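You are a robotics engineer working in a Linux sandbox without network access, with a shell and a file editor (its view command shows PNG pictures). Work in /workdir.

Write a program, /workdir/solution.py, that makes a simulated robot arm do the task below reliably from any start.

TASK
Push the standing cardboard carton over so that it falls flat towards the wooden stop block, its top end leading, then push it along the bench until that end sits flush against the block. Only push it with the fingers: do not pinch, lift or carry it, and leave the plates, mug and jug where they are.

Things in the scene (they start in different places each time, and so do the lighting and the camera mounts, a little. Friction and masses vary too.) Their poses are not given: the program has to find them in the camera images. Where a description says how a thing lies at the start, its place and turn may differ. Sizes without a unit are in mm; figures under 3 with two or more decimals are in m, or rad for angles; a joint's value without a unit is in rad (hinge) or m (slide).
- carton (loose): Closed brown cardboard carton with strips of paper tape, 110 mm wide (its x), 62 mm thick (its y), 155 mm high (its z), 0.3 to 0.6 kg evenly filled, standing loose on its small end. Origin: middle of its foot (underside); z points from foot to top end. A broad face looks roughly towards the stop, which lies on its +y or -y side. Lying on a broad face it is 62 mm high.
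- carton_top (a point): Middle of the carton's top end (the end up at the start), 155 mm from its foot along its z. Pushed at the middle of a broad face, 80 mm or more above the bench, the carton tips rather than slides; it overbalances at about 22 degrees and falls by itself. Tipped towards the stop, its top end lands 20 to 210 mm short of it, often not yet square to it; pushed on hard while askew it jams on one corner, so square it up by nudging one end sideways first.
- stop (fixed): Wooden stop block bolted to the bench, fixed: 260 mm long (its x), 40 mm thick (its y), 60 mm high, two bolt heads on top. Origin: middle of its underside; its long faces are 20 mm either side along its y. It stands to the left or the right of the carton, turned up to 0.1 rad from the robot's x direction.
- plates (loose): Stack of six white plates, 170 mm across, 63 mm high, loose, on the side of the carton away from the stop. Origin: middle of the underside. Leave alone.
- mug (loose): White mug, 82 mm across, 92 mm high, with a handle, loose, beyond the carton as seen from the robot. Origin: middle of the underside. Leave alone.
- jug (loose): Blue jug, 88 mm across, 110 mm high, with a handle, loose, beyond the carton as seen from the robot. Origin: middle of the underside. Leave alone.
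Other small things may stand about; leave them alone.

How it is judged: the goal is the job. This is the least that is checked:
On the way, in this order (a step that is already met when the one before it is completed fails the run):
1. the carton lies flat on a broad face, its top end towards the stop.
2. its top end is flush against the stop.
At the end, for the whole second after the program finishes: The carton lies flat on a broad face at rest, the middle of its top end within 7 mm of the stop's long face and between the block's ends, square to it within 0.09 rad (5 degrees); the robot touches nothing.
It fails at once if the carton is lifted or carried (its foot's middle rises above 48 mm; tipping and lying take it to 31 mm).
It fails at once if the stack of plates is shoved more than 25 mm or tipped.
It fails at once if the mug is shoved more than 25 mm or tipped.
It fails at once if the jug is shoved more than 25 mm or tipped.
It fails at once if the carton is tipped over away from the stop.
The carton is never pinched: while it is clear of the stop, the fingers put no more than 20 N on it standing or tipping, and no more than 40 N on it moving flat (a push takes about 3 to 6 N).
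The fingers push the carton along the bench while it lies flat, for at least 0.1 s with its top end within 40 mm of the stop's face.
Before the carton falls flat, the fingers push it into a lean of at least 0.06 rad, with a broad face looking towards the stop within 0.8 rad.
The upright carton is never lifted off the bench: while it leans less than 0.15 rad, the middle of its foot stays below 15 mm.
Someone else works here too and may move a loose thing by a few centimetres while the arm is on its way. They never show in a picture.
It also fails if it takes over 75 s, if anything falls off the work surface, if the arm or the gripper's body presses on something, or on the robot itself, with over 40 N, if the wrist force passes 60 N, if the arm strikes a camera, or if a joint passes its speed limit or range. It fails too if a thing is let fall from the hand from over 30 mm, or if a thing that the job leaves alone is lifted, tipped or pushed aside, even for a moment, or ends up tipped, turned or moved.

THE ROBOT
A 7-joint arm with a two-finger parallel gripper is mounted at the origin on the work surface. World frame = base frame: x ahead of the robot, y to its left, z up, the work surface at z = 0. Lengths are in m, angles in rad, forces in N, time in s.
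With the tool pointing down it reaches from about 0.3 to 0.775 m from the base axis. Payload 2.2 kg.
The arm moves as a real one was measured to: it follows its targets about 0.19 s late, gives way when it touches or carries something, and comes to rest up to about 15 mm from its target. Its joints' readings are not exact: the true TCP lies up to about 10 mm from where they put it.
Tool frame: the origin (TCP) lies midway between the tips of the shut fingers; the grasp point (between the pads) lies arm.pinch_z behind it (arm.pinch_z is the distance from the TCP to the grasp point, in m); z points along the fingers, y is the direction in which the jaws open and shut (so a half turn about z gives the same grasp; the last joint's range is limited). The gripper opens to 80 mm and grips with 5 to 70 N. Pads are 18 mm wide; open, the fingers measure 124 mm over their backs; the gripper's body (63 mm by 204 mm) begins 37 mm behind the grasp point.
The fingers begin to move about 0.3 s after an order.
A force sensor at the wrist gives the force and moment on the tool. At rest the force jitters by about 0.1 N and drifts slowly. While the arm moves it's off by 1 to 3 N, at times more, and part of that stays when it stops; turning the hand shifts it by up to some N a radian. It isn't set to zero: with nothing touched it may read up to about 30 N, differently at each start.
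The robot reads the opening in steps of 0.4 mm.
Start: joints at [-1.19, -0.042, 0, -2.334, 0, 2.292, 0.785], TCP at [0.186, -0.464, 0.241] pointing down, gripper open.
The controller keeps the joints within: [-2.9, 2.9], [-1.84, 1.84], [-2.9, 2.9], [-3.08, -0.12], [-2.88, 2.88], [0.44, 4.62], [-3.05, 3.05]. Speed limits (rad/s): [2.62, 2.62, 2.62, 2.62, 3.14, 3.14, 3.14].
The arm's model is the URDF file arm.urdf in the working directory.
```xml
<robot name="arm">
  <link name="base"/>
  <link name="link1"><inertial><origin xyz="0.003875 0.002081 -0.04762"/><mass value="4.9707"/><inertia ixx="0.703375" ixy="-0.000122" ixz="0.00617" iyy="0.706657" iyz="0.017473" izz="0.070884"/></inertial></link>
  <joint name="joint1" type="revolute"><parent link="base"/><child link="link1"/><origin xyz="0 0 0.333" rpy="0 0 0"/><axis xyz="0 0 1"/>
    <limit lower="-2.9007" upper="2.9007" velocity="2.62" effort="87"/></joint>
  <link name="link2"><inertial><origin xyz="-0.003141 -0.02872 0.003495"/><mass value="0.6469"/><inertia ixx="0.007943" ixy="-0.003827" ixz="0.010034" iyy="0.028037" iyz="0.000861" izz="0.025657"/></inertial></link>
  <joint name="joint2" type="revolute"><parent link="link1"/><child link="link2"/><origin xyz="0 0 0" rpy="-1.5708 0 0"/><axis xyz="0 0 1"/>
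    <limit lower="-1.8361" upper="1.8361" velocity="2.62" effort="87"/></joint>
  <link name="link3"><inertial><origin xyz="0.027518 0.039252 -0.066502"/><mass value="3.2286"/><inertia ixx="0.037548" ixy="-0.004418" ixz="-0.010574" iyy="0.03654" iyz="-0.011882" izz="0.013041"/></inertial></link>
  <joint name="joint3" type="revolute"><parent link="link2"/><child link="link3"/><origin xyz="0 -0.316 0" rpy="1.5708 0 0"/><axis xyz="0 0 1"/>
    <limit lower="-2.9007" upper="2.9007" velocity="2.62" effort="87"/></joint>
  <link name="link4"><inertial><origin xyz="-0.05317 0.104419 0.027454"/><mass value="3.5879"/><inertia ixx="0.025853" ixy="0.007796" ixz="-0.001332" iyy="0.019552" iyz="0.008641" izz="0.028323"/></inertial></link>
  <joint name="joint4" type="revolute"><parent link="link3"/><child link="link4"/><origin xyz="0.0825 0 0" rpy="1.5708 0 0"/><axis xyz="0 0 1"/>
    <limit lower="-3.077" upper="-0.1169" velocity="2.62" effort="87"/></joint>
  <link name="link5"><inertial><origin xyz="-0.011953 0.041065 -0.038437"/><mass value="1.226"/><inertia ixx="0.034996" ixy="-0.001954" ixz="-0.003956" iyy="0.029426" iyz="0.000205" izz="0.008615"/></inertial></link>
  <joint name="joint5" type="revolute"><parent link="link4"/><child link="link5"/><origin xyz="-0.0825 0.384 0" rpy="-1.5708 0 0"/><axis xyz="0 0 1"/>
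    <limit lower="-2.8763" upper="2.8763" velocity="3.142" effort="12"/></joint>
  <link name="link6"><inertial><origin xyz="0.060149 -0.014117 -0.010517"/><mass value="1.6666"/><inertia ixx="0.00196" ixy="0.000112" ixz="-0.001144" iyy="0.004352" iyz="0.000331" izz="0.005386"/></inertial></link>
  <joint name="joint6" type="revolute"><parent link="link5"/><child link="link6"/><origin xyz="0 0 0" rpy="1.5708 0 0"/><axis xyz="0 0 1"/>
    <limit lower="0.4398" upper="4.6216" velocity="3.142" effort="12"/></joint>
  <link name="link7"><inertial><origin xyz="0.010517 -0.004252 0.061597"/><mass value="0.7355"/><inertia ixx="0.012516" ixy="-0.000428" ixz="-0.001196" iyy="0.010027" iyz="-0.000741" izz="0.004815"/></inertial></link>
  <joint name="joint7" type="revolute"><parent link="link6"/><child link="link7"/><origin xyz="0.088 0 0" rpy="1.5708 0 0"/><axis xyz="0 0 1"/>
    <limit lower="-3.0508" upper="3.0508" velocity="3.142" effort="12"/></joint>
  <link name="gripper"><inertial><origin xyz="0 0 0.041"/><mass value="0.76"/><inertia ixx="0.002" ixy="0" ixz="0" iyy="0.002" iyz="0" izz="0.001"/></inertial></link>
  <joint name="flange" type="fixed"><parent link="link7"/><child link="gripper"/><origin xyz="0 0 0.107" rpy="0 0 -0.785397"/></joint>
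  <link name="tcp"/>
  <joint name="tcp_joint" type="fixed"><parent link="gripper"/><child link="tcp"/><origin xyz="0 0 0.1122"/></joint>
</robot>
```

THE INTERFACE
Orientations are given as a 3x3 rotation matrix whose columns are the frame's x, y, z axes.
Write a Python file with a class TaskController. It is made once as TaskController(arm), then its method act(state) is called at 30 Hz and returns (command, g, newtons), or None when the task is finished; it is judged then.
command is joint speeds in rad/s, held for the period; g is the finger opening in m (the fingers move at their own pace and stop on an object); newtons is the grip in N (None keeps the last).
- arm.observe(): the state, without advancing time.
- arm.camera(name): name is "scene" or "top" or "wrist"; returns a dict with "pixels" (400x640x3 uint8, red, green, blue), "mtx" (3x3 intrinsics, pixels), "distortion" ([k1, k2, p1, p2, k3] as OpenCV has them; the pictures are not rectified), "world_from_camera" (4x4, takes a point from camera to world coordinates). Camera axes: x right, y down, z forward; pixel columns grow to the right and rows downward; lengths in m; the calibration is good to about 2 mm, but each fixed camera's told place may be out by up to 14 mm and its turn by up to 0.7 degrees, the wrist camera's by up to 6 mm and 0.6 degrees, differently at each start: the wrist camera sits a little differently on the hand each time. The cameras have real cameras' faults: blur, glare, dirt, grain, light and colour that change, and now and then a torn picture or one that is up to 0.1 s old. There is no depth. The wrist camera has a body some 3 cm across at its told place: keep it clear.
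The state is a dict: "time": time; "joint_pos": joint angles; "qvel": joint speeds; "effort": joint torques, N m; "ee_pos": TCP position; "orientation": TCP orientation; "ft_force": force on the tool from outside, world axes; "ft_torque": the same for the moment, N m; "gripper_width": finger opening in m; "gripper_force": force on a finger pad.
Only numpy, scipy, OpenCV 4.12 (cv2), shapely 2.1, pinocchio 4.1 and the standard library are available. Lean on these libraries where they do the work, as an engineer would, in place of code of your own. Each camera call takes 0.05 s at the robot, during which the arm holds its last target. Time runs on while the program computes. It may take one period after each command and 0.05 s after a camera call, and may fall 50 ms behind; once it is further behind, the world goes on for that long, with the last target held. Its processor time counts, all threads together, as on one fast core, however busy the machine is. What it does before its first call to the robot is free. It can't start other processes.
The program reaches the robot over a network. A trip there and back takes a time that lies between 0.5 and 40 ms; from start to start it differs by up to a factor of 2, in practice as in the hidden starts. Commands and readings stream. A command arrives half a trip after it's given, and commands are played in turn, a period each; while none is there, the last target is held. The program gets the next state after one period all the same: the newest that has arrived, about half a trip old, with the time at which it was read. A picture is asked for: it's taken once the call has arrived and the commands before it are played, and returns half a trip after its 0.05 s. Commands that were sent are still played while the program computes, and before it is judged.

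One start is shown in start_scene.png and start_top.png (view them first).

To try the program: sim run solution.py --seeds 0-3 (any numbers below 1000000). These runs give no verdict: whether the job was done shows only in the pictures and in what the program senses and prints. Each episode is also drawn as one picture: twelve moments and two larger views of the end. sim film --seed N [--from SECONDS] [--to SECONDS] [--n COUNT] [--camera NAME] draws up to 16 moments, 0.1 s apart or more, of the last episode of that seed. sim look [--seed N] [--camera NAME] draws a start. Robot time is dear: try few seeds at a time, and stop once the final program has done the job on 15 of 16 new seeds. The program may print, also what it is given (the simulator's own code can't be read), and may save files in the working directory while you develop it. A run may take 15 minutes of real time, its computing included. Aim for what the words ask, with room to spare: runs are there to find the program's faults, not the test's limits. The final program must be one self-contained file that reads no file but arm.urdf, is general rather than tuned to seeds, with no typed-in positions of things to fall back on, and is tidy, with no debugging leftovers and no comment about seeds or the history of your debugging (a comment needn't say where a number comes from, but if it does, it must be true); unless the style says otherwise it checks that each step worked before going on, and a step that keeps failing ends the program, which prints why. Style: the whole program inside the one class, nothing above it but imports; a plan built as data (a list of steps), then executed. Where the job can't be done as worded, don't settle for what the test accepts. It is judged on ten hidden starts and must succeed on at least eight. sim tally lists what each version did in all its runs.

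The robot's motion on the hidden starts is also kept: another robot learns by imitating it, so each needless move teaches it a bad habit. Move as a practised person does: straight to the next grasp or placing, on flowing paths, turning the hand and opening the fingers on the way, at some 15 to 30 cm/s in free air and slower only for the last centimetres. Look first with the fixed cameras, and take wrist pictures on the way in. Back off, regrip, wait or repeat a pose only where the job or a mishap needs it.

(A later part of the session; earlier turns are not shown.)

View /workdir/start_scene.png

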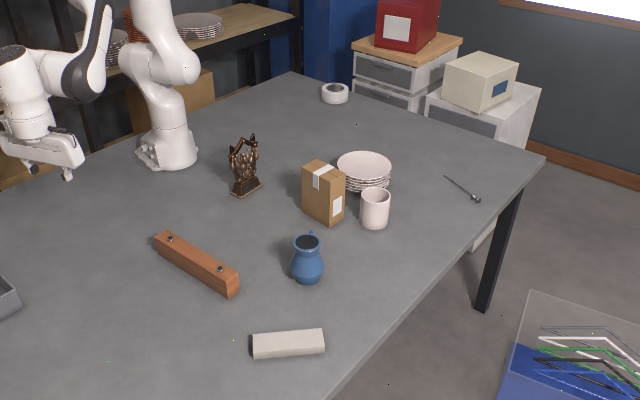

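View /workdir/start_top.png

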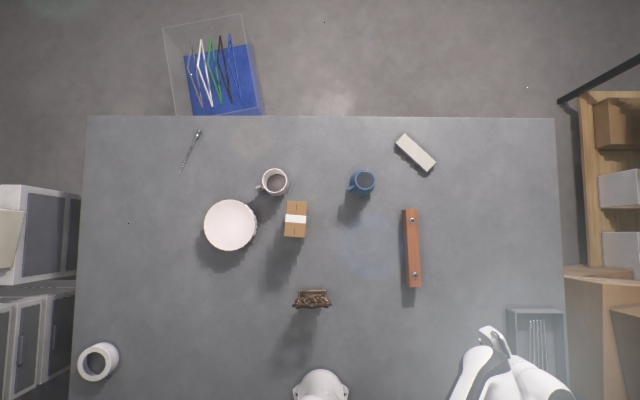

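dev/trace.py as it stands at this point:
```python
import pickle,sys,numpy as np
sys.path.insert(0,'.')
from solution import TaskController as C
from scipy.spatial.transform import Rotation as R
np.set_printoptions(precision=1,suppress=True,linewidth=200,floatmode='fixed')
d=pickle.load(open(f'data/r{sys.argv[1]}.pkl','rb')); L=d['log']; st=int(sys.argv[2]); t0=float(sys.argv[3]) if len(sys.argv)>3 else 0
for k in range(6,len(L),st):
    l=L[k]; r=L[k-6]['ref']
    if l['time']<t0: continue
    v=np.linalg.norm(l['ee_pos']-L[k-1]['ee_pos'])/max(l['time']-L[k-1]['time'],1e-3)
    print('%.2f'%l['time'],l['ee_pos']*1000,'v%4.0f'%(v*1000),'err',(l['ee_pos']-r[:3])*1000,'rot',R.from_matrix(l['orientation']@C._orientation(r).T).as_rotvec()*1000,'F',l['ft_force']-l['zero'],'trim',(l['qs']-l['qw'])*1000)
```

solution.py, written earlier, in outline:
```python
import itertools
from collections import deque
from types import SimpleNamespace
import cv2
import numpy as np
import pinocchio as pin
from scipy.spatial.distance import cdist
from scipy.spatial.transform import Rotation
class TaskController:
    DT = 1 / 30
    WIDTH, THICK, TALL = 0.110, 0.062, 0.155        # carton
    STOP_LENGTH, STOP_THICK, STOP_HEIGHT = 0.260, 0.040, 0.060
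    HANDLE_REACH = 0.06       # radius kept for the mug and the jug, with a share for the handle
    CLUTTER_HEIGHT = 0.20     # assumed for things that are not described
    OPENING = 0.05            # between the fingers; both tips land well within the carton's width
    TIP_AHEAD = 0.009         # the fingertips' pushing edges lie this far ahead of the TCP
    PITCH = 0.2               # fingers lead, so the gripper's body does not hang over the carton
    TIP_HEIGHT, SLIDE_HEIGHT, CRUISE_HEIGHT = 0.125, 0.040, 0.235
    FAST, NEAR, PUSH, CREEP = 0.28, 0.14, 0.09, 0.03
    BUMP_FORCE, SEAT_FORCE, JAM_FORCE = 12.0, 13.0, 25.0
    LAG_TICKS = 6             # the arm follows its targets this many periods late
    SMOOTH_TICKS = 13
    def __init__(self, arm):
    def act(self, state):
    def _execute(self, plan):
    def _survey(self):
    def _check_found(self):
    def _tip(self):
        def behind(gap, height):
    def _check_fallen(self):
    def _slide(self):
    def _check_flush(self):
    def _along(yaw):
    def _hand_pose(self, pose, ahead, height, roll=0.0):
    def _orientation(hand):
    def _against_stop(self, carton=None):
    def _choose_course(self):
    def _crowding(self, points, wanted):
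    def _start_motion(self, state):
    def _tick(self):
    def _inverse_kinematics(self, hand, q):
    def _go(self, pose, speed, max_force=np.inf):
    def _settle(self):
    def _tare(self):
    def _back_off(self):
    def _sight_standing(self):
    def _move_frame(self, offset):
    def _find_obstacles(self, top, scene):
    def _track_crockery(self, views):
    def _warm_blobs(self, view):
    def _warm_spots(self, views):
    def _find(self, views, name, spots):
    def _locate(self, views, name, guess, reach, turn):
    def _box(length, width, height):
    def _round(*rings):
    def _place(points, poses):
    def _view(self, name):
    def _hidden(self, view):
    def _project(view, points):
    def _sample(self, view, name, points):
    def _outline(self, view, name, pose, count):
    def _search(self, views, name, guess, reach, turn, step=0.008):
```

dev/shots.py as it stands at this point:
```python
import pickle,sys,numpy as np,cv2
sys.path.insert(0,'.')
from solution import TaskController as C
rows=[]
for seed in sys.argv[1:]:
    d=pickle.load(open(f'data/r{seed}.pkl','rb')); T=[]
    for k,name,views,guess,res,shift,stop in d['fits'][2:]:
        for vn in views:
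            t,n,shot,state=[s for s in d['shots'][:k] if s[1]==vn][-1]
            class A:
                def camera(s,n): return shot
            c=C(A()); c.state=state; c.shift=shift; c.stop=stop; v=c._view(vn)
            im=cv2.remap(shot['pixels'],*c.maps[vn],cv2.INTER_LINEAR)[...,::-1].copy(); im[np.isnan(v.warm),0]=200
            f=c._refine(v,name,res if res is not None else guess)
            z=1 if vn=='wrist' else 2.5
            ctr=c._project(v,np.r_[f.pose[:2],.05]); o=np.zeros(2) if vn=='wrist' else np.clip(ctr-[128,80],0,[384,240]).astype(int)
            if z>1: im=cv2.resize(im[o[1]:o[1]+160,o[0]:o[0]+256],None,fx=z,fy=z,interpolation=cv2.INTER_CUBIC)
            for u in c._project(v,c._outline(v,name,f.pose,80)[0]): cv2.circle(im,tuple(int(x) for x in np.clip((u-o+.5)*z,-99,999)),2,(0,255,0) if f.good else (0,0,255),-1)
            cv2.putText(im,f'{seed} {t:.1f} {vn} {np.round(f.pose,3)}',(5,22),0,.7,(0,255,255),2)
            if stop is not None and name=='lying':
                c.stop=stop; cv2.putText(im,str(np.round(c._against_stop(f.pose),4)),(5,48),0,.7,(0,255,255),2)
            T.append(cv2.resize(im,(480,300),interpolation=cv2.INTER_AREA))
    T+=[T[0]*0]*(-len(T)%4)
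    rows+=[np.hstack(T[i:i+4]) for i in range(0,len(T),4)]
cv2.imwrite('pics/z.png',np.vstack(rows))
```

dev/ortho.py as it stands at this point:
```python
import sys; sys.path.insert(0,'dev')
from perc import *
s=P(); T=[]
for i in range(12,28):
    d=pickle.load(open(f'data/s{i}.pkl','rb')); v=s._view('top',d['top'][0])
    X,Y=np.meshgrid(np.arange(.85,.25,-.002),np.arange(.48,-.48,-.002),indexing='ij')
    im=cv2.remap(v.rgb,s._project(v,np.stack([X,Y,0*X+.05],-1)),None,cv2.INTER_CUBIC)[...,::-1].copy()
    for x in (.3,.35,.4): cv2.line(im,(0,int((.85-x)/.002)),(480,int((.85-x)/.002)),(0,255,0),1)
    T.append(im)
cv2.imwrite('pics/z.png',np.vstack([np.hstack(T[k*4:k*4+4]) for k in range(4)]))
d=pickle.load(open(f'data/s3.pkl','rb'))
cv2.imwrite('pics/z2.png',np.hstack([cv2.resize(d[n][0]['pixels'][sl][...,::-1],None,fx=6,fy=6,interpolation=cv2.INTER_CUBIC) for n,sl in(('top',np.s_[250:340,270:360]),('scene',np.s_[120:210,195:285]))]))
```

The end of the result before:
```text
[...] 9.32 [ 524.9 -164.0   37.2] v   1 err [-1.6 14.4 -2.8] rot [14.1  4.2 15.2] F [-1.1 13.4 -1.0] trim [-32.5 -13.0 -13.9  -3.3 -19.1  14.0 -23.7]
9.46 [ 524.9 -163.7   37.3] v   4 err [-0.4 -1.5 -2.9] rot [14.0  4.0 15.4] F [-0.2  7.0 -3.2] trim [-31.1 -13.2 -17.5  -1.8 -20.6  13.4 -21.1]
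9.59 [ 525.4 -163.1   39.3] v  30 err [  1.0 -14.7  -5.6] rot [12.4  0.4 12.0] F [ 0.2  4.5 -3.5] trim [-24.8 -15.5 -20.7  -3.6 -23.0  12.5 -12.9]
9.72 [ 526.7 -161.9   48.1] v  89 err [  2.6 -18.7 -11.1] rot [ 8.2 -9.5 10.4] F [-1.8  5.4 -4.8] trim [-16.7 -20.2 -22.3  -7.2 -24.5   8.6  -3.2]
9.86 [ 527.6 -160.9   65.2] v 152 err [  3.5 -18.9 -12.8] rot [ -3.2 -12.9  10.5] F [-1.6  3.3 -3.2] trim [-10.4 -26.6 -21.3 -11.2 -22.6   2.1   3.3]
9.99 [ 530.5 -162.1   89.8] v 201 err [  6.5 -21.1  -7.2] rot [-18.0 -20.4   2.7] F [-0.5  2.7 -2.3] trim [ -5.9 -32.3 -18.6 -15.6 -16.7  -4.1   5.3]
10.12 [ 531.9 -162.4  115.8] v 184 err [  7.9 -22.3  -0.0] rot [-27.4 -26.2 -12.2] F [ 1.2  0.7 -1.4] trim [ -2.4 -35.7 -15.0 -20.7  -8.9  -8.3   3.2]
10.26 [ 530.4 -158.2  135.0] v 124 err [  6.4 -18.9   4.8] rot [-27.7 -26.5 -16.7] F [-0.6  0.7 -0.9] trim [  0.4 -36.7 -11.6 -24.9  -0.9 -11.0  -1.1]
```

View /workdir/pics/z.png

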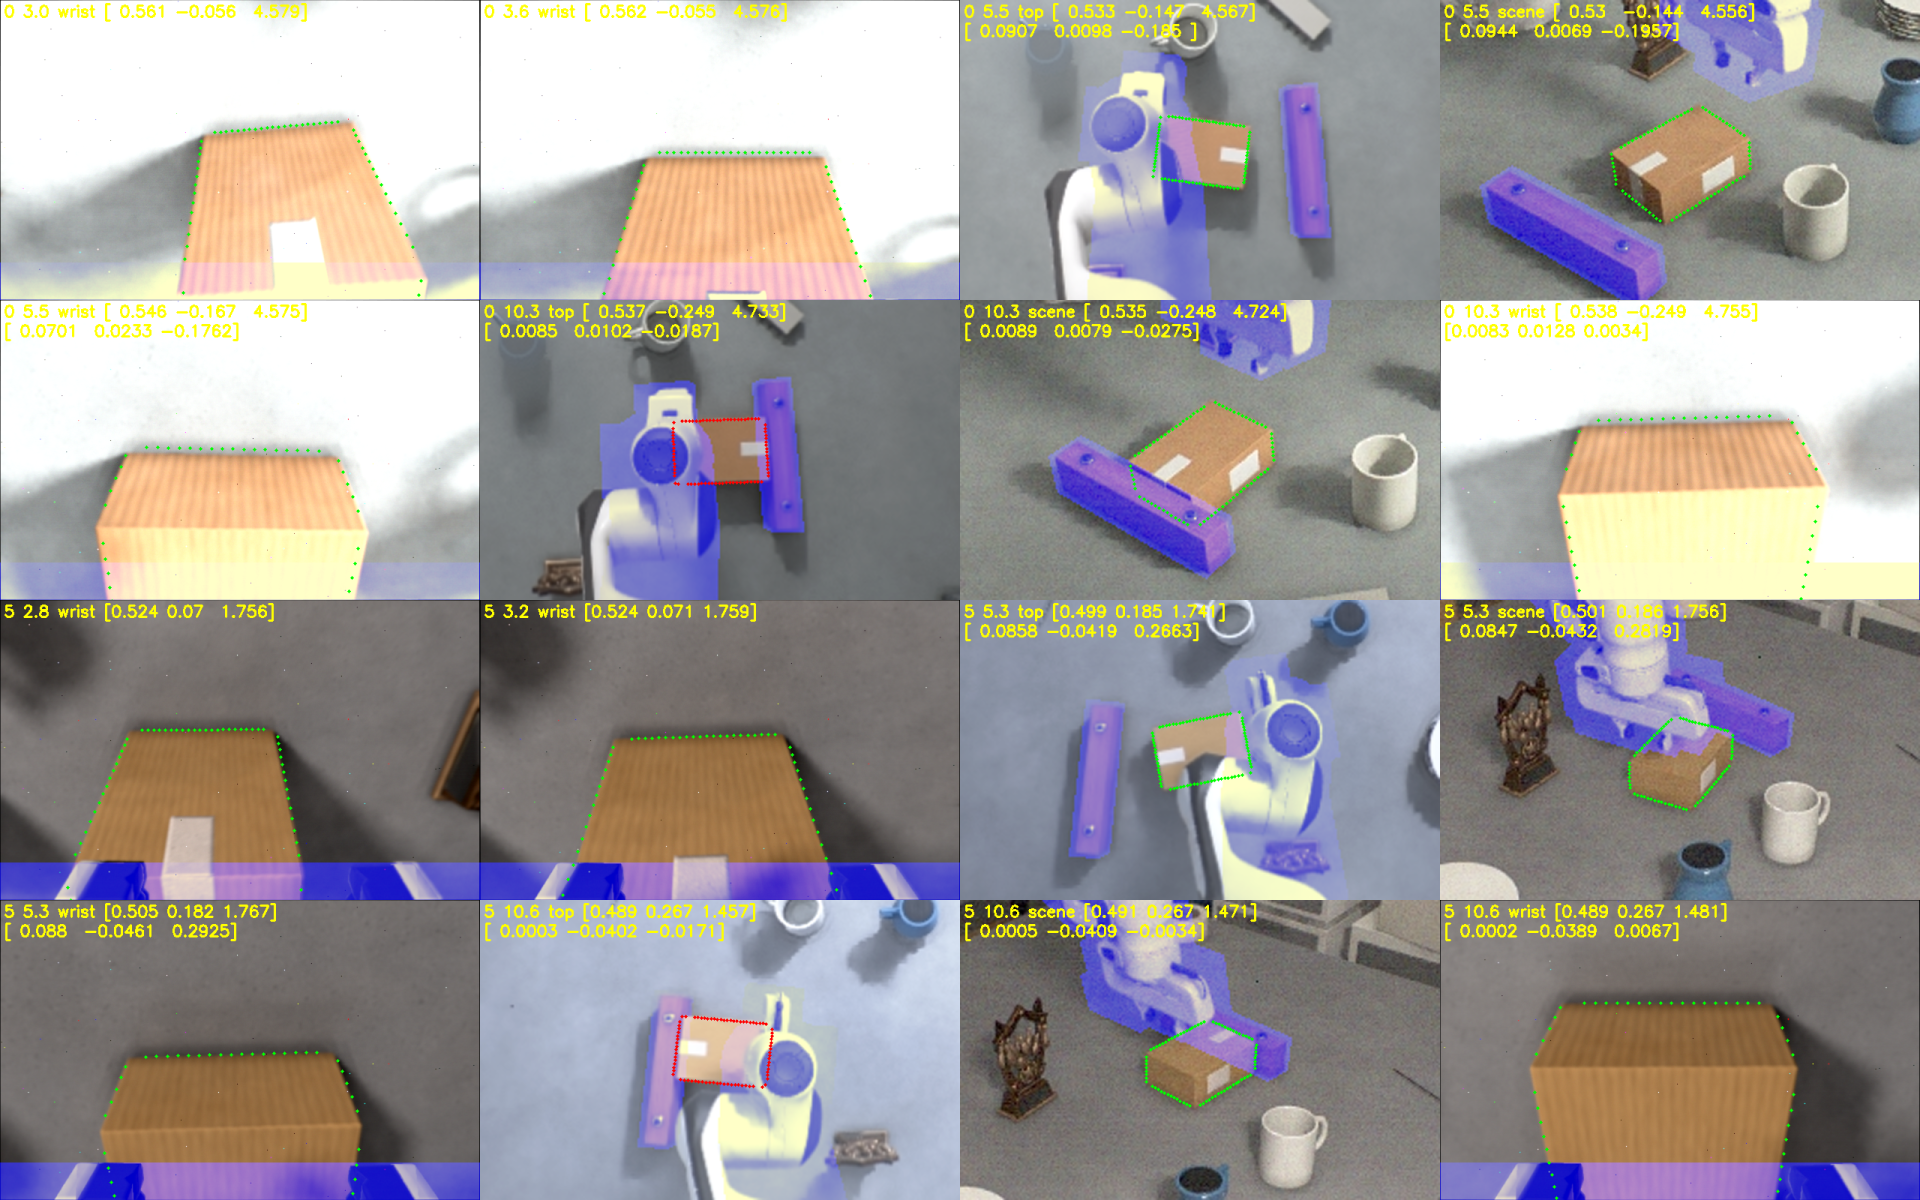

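```bash
cd /workdir; cat > dev/end.py <<'E'
import pickle,sys,numpy as np,cv2
sys.path.insert(0,'.')
from solution import TaskController as C
rows=[]
for seed in sys.argv[1:]:
    d=pickle.load(open(f'data/r{seed}.pkl','rb')); T=[]
    for t,n,shot,state in d['shots'][-2:]:
        class A:
            def camera(s,n): return shot
        c=C(A()); c.state=state; c.shift=d['shift']; v=c._view(n)
        p=d['carton']; ctr=c._project(v,np.r_[p[:2]+c._along(p[2])*.06,.05]).astype(int)
        im=shot['pixels'][ctr[1]-48:ctr[1]+48,ctr[0]-48:ctr[0]+48,::-1].astype(float); im=np.clip(im*120/np.median(im),0,255).astype(np.uint8)
        im=cv2.resize(im,None,fx=5,fy=5,interpolation=cv2.INTER_CUBIC); cv2.putText(im,seed,(5,25),0,.8,(0,255,255),2); T.append(im)
    rows.append(np.hstack(T))
rows+=[rows[0]*0]*(len(rows)%2)
cv2.imwrite('pics/z.png',np.vstack([np.hstack(rows[i:i+2]) for i in range(0,len(rows),2)]))
E
python dev/end.py 0 5; python dev/trace.py 5 4 5.5
```

View /workdir/pics/z.png

```text
5.55 [522.8  71.9 135.3] v   1 err [-0.9 -1.8  0.3] rot [ -8.0  -5.7 -21.2] F [-0.2  0.8 -0.4] trim [ 14.5 -22.7 -11.8 -26.7  22.4  20.5  -5.4]
5.68 [522.8  72.0 135.3] v   2 err [-0.9 -1.6  0.5] rot [ -7.0  -6.3 -19.0] F [-0.3  0.5 -0.2] trim [ 12.8 -21.4 -10.0 -24.5  22.9  17.6  -9.4]
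5.82 [522.4  72.3 134.7] v  16 err [-1.6 -1.6  4.6] rot [ -4.1  -6.0 -15.6] F [-0.4  0.3  1.4] trim [ 12.2 -19.5  -9.3 -22.1  23.5  15.2 -12.8]
5.95 [521.1  73.0 128.0] v  78 err [-3.6 -1.7 12.3] rot [ -0.4  -2.9 -12.1] F [-1.4  0.4  1.3] trim [ 12.7 -15.2  -9.5 -19.3  23.8  15.5 -15.3]
6.08 [520.8  73.7 112.0] v 143 err [-4.8 -1.9 15.2] rot [  0.3  -3.0 -10.0] F [0.5 0.6 0.6] trim [ 13.6  -8.5  -9.7 -15.4  24.0  17.4 -17.4]
6.22 [519.2  73.8  90.3] v 171 err [-6.6 -2.2 12.4] rot [-1.8 -1.3 -7.6] F [-1.6  0.2 -0.0] trim [ 14.2  -1.6  -9.8 -10.4  24.3  18.6 -19.0]
6.35 [517.1  73.4  68.0] v 162 err [-8.7 -2.8  8.9] rot [-4.8  1.7 -5.2] F [-0.5 -0.8 -1.6] trim [ 14.3   4.4  -9.5  -4.1  24.5  18.2 -20.2]
6.48 [516.7  74.8  49.9] v 119 err [-8.6 -4.3  5.0] rot [-6.7  5.5 -3.6] F [-0.1 -1.5 -1.5] trim [ 13.8   9.4  -8.6   2.3  25.0  17.5 -21.2]
6.62 [517.4  81.8  39.7] v  87 err [-5.8 -6.5 -0.5] rot [-5.5  7.3  0.1] F [ 0.1  0.4 -1.4] trim [ 13.2  12.3  -7.3   6.9  25.6  17.2 -21.8]
6.75 [517.2  93.7  37.0] v  97 err [-0.8 -5.9 -3.0] rot [ 0.1  3.4 14.9] F [-0.6 -1.8 -0.4] trim [ 13.0  12.5  -6.1   8.9  24.8  17.0 -19.2]
6.88 [516.3 105.7  36.8] v  80 err [ 6.8 -3.9 -3.2] rot [ 3.8 -1.7 27.3] F [ 0.3 -1.0  1.0] trim [ 12.8  10.4  -5.0   6.9  23.1  17.7 -14.4]
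7.02 [512.4 115.0  35.5] v  79 err [12.0 -4.7 -4.5] rot [ 3.5 -5.5 30.6] F [ 1.0 -2.7  2.1] trim [12.9  5.6 -3.7  1.0 22.0 19.0 -8.5]
7.15 [505.5 124.7  35.1] v  97 err [13.7 -5.4 -4.9] rot [ 2.5 -7.9 27.1] F [-1.2 -2.2  2.3] trim [13.4 -0.6 -2.2 -6.4 21.4 20.1 -2.5]
7.28 [495.9 136.4  35.2] v 119 err [12.3 -4.7 -4.8] rot [ 1.9 -6.9 22.7] F [ 0.3 -2.2  2.2] trim [ 14.2  -6.5  -1.1 -13.5  20.9  20.6   2.4]
7.42 [485.5 148.8  35.3] v 119 err [ 9.2 -3.3 -4.7] rot [ 0.8 -4.4 21.1] F [-0.4 -2.3  1.4] trim [ 14.8 -11.9  -0.3 -19.3  20.7  20.6   6.1]
7.55 [476.3 159.3  35.5] v  92 err [ 4.5 -1.6 -4.5] rot [-0.5  0.0 18.9] F [-1.6 -1.3  0.3] trim [ 15.1 -16.1   0.2 -23.4  20.9  20.8   9.3]
7.68 [470.7 166.2  35.8] v  51 err [-0.4  0.3 -4.2] rot [-0.7  4.7 11.2] F [-1.2 -0.7 -1.3] trim [ 15.1 -19.1   0.1 -25.6  21.3  21.1  11.5]
7.82 [468.8 170.0  36.2] v  24 err [-2.6  0.1 -3.8] rot [0.2 7.3 4.1] F [-0.5 -1.1 -1.6] trim [ 15.4 -21.0  -0.7 -26.2  21.3  21.1  12.3]
7.95 [468.2 172.6  36.7] v  19 err [-3.6 -1.3 -3.3] rot [0.8 8.1 0.1] F [-0.1 -1.1 -1.4] trim [ 16.8 -22.2  -2.4 -25.7  21.2  21.0  12.5]
8.08 [467.7 175.2  37.3] v  22 err [-4.5 -2.7 -2.7] rot [-0.0  7.6 -1.7] F [ 0.0 -1.5 -1.3] trim [ 19.0 -22.6  -4.4 -24.2  21.2  20.5  12.6]
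8.22 [467.1 178.4  38.1] v  27 err [-5.5 -3.5 -1.9] rot [-1.3  6.4 -2.1] F [-0.4 -1.2 -1.8] trim [ 21.1 -22.1  -6.3 -21.7  21.2  19.8  12.7]
8.35 [467.2 182.4  39.1] v  33 err [-5.8 -3.5 -0.9] rot [-2.0  4.6 -1.7] F [-0.2 -0.9 -1.3] trim [ 22.9 -20.9  -8.0 -18.4  21.3  18.7  12.6]
8.48 [468.2 186.7  40.4] v  33 err [-5.2 -3.2  0.4] rot [-2.2  1.1 -2.0] F [ 1.1 -4.1 -2.0] trim [ 24.1 -19.0  -9.3 -14.8  21.3  17.4  12.4]
8.62 [470.1 187.5  41.5] v  16 err [-3.6 -6.3  1.5] rot [-4.0 -2.9 -5.8] F [ 0.3 -3.1 -2.3] trim [ 25.1 -16.6  -9.7 -11.0  21.3  15.8  12.3]
8.75 [471.2 187.9  42.1] v   5 err [-3.0 -9.9  2.1] rot [-5.9 -5.4 -5.7] F [ 0.3 -6.0 -2.4] trim [ 26.4 -13.5  -9.3  -6.7  21.3  13.9  13.0]
8.88 [471.5 188.1  42.2] v   3 err [ -3.0 -13.7   2.2] rot [-8.2 -6.9 -4.8] F [-0.3 -8.3 -2.4] trim [28.1 -9.9 -8.1 -1.5 21.3 11.8 15.3]
9.02 [472.0 188.3  41.8] v   7 err [ -2.9 -17.4   1.8] rot [-10.7  -7.8  -3.8] F [ -0.8 -11.1  -2.7] trim [30.2 -5.9 -6.2  4.5 21.1  9.5 18.9]
9.15 [472.7 188.6  40.7] v  11 err [ -2.6 -21.2   0.7] rot [-13.4  -8.1  -2.6] F [ -1.3 -14.8   0.5] trim [32.8 -1.9 -3.5 11.0 20.8  6.9 24.1]
9.28 [474.0 188.7  40.8] v   6 err [ -1.6 -25.0   0.8] rot [-15.3 -10.5  -1.9] F [ -2.4 -17.9   0.9] trim [35.8  2.1  0.0 17.9 20.3  4.0 31.0]
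9.42 [474.1 188.8  40.9] v   0 err [ -1.6 -25.3   0.9] rot [-16.4 -11.1  -1.1] F [ -2.5 -18.5   1.7] trim [39.4  6.5  3.9 25.5 19.7  0.9 39.1]
9.55 [474.2 188.7  40.9] v   2 err [ -0.8 -18.7   0.9] rot [-16.5 -11.1  -1.3] F [ -2.8 -16.2   1.3] trim [40.0 10.5  7.8 32.5 19.7 -2.2 40.0]
9.68 [474.3 188.2  40.8] v   5 err [ 1.0 -3.5  0.8] rot [-15.7 -10.7  -4.7] F [-3.1 -9.5  0.7] trim [39.1 12.8 12.0 36.6 21.4 -4.9 39.7]
9.82 [474.3 187.8  40.8] v   3 err [ 2.7 11.9 -2.0] rot [-12.5  -9.6  -8.1] F [-2.1 -4.6 -2.0] trim [33.2 12.3 16.1 36.2 24.4 -7.2 33.7]
9.95 [474.4 187.5  43.6] v  39 err [  3.6  19.0 -11.2] rot [-8.1 -4.8 -9.2] F [-3.9 -5.9 -3.8] trim [ 24.7   7.2  18.3  31.6  27.0 -10.6  23.6]
10.08 [475.4 186.5  54.9] v 116 err [  4.8  19.5 -18.4] rot [ 3.1  4.7 -9.1] F [-3.9 -5.5 -2.7] trim [ 18.2  -3.0  17.6  23.7  25.1 -14.2  16.7]
10.22 [479.6 186.7  76.7] v 200 err [  9.1  20.7 -15.6] rot [16.0  0.1  1.0] F [-0.0 -0.9 -1.6] trim [ 14.4 -14.9  14.7  13.8  18.7 -16.8  16.0]
10.35 [484.2 188.2 105.0] v 215 err [13.8 23.2 -6.2] rot [27.1 -9.5  5.1] F [-1.0  1.2  0.5] trim [ 12.5 -25.0  10.3   2.1  10.5 -17.7  18.1]
10.48 [483.5 185.8 129.2] v 158 err [13.2 21.7  1.8] rot [ 30.2 -14.3   6.0] F [-0.2  0.3  0.9] trim [ 11.2 -31.7   5.7  -9.0   2.3 -17.1  20.5]
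```

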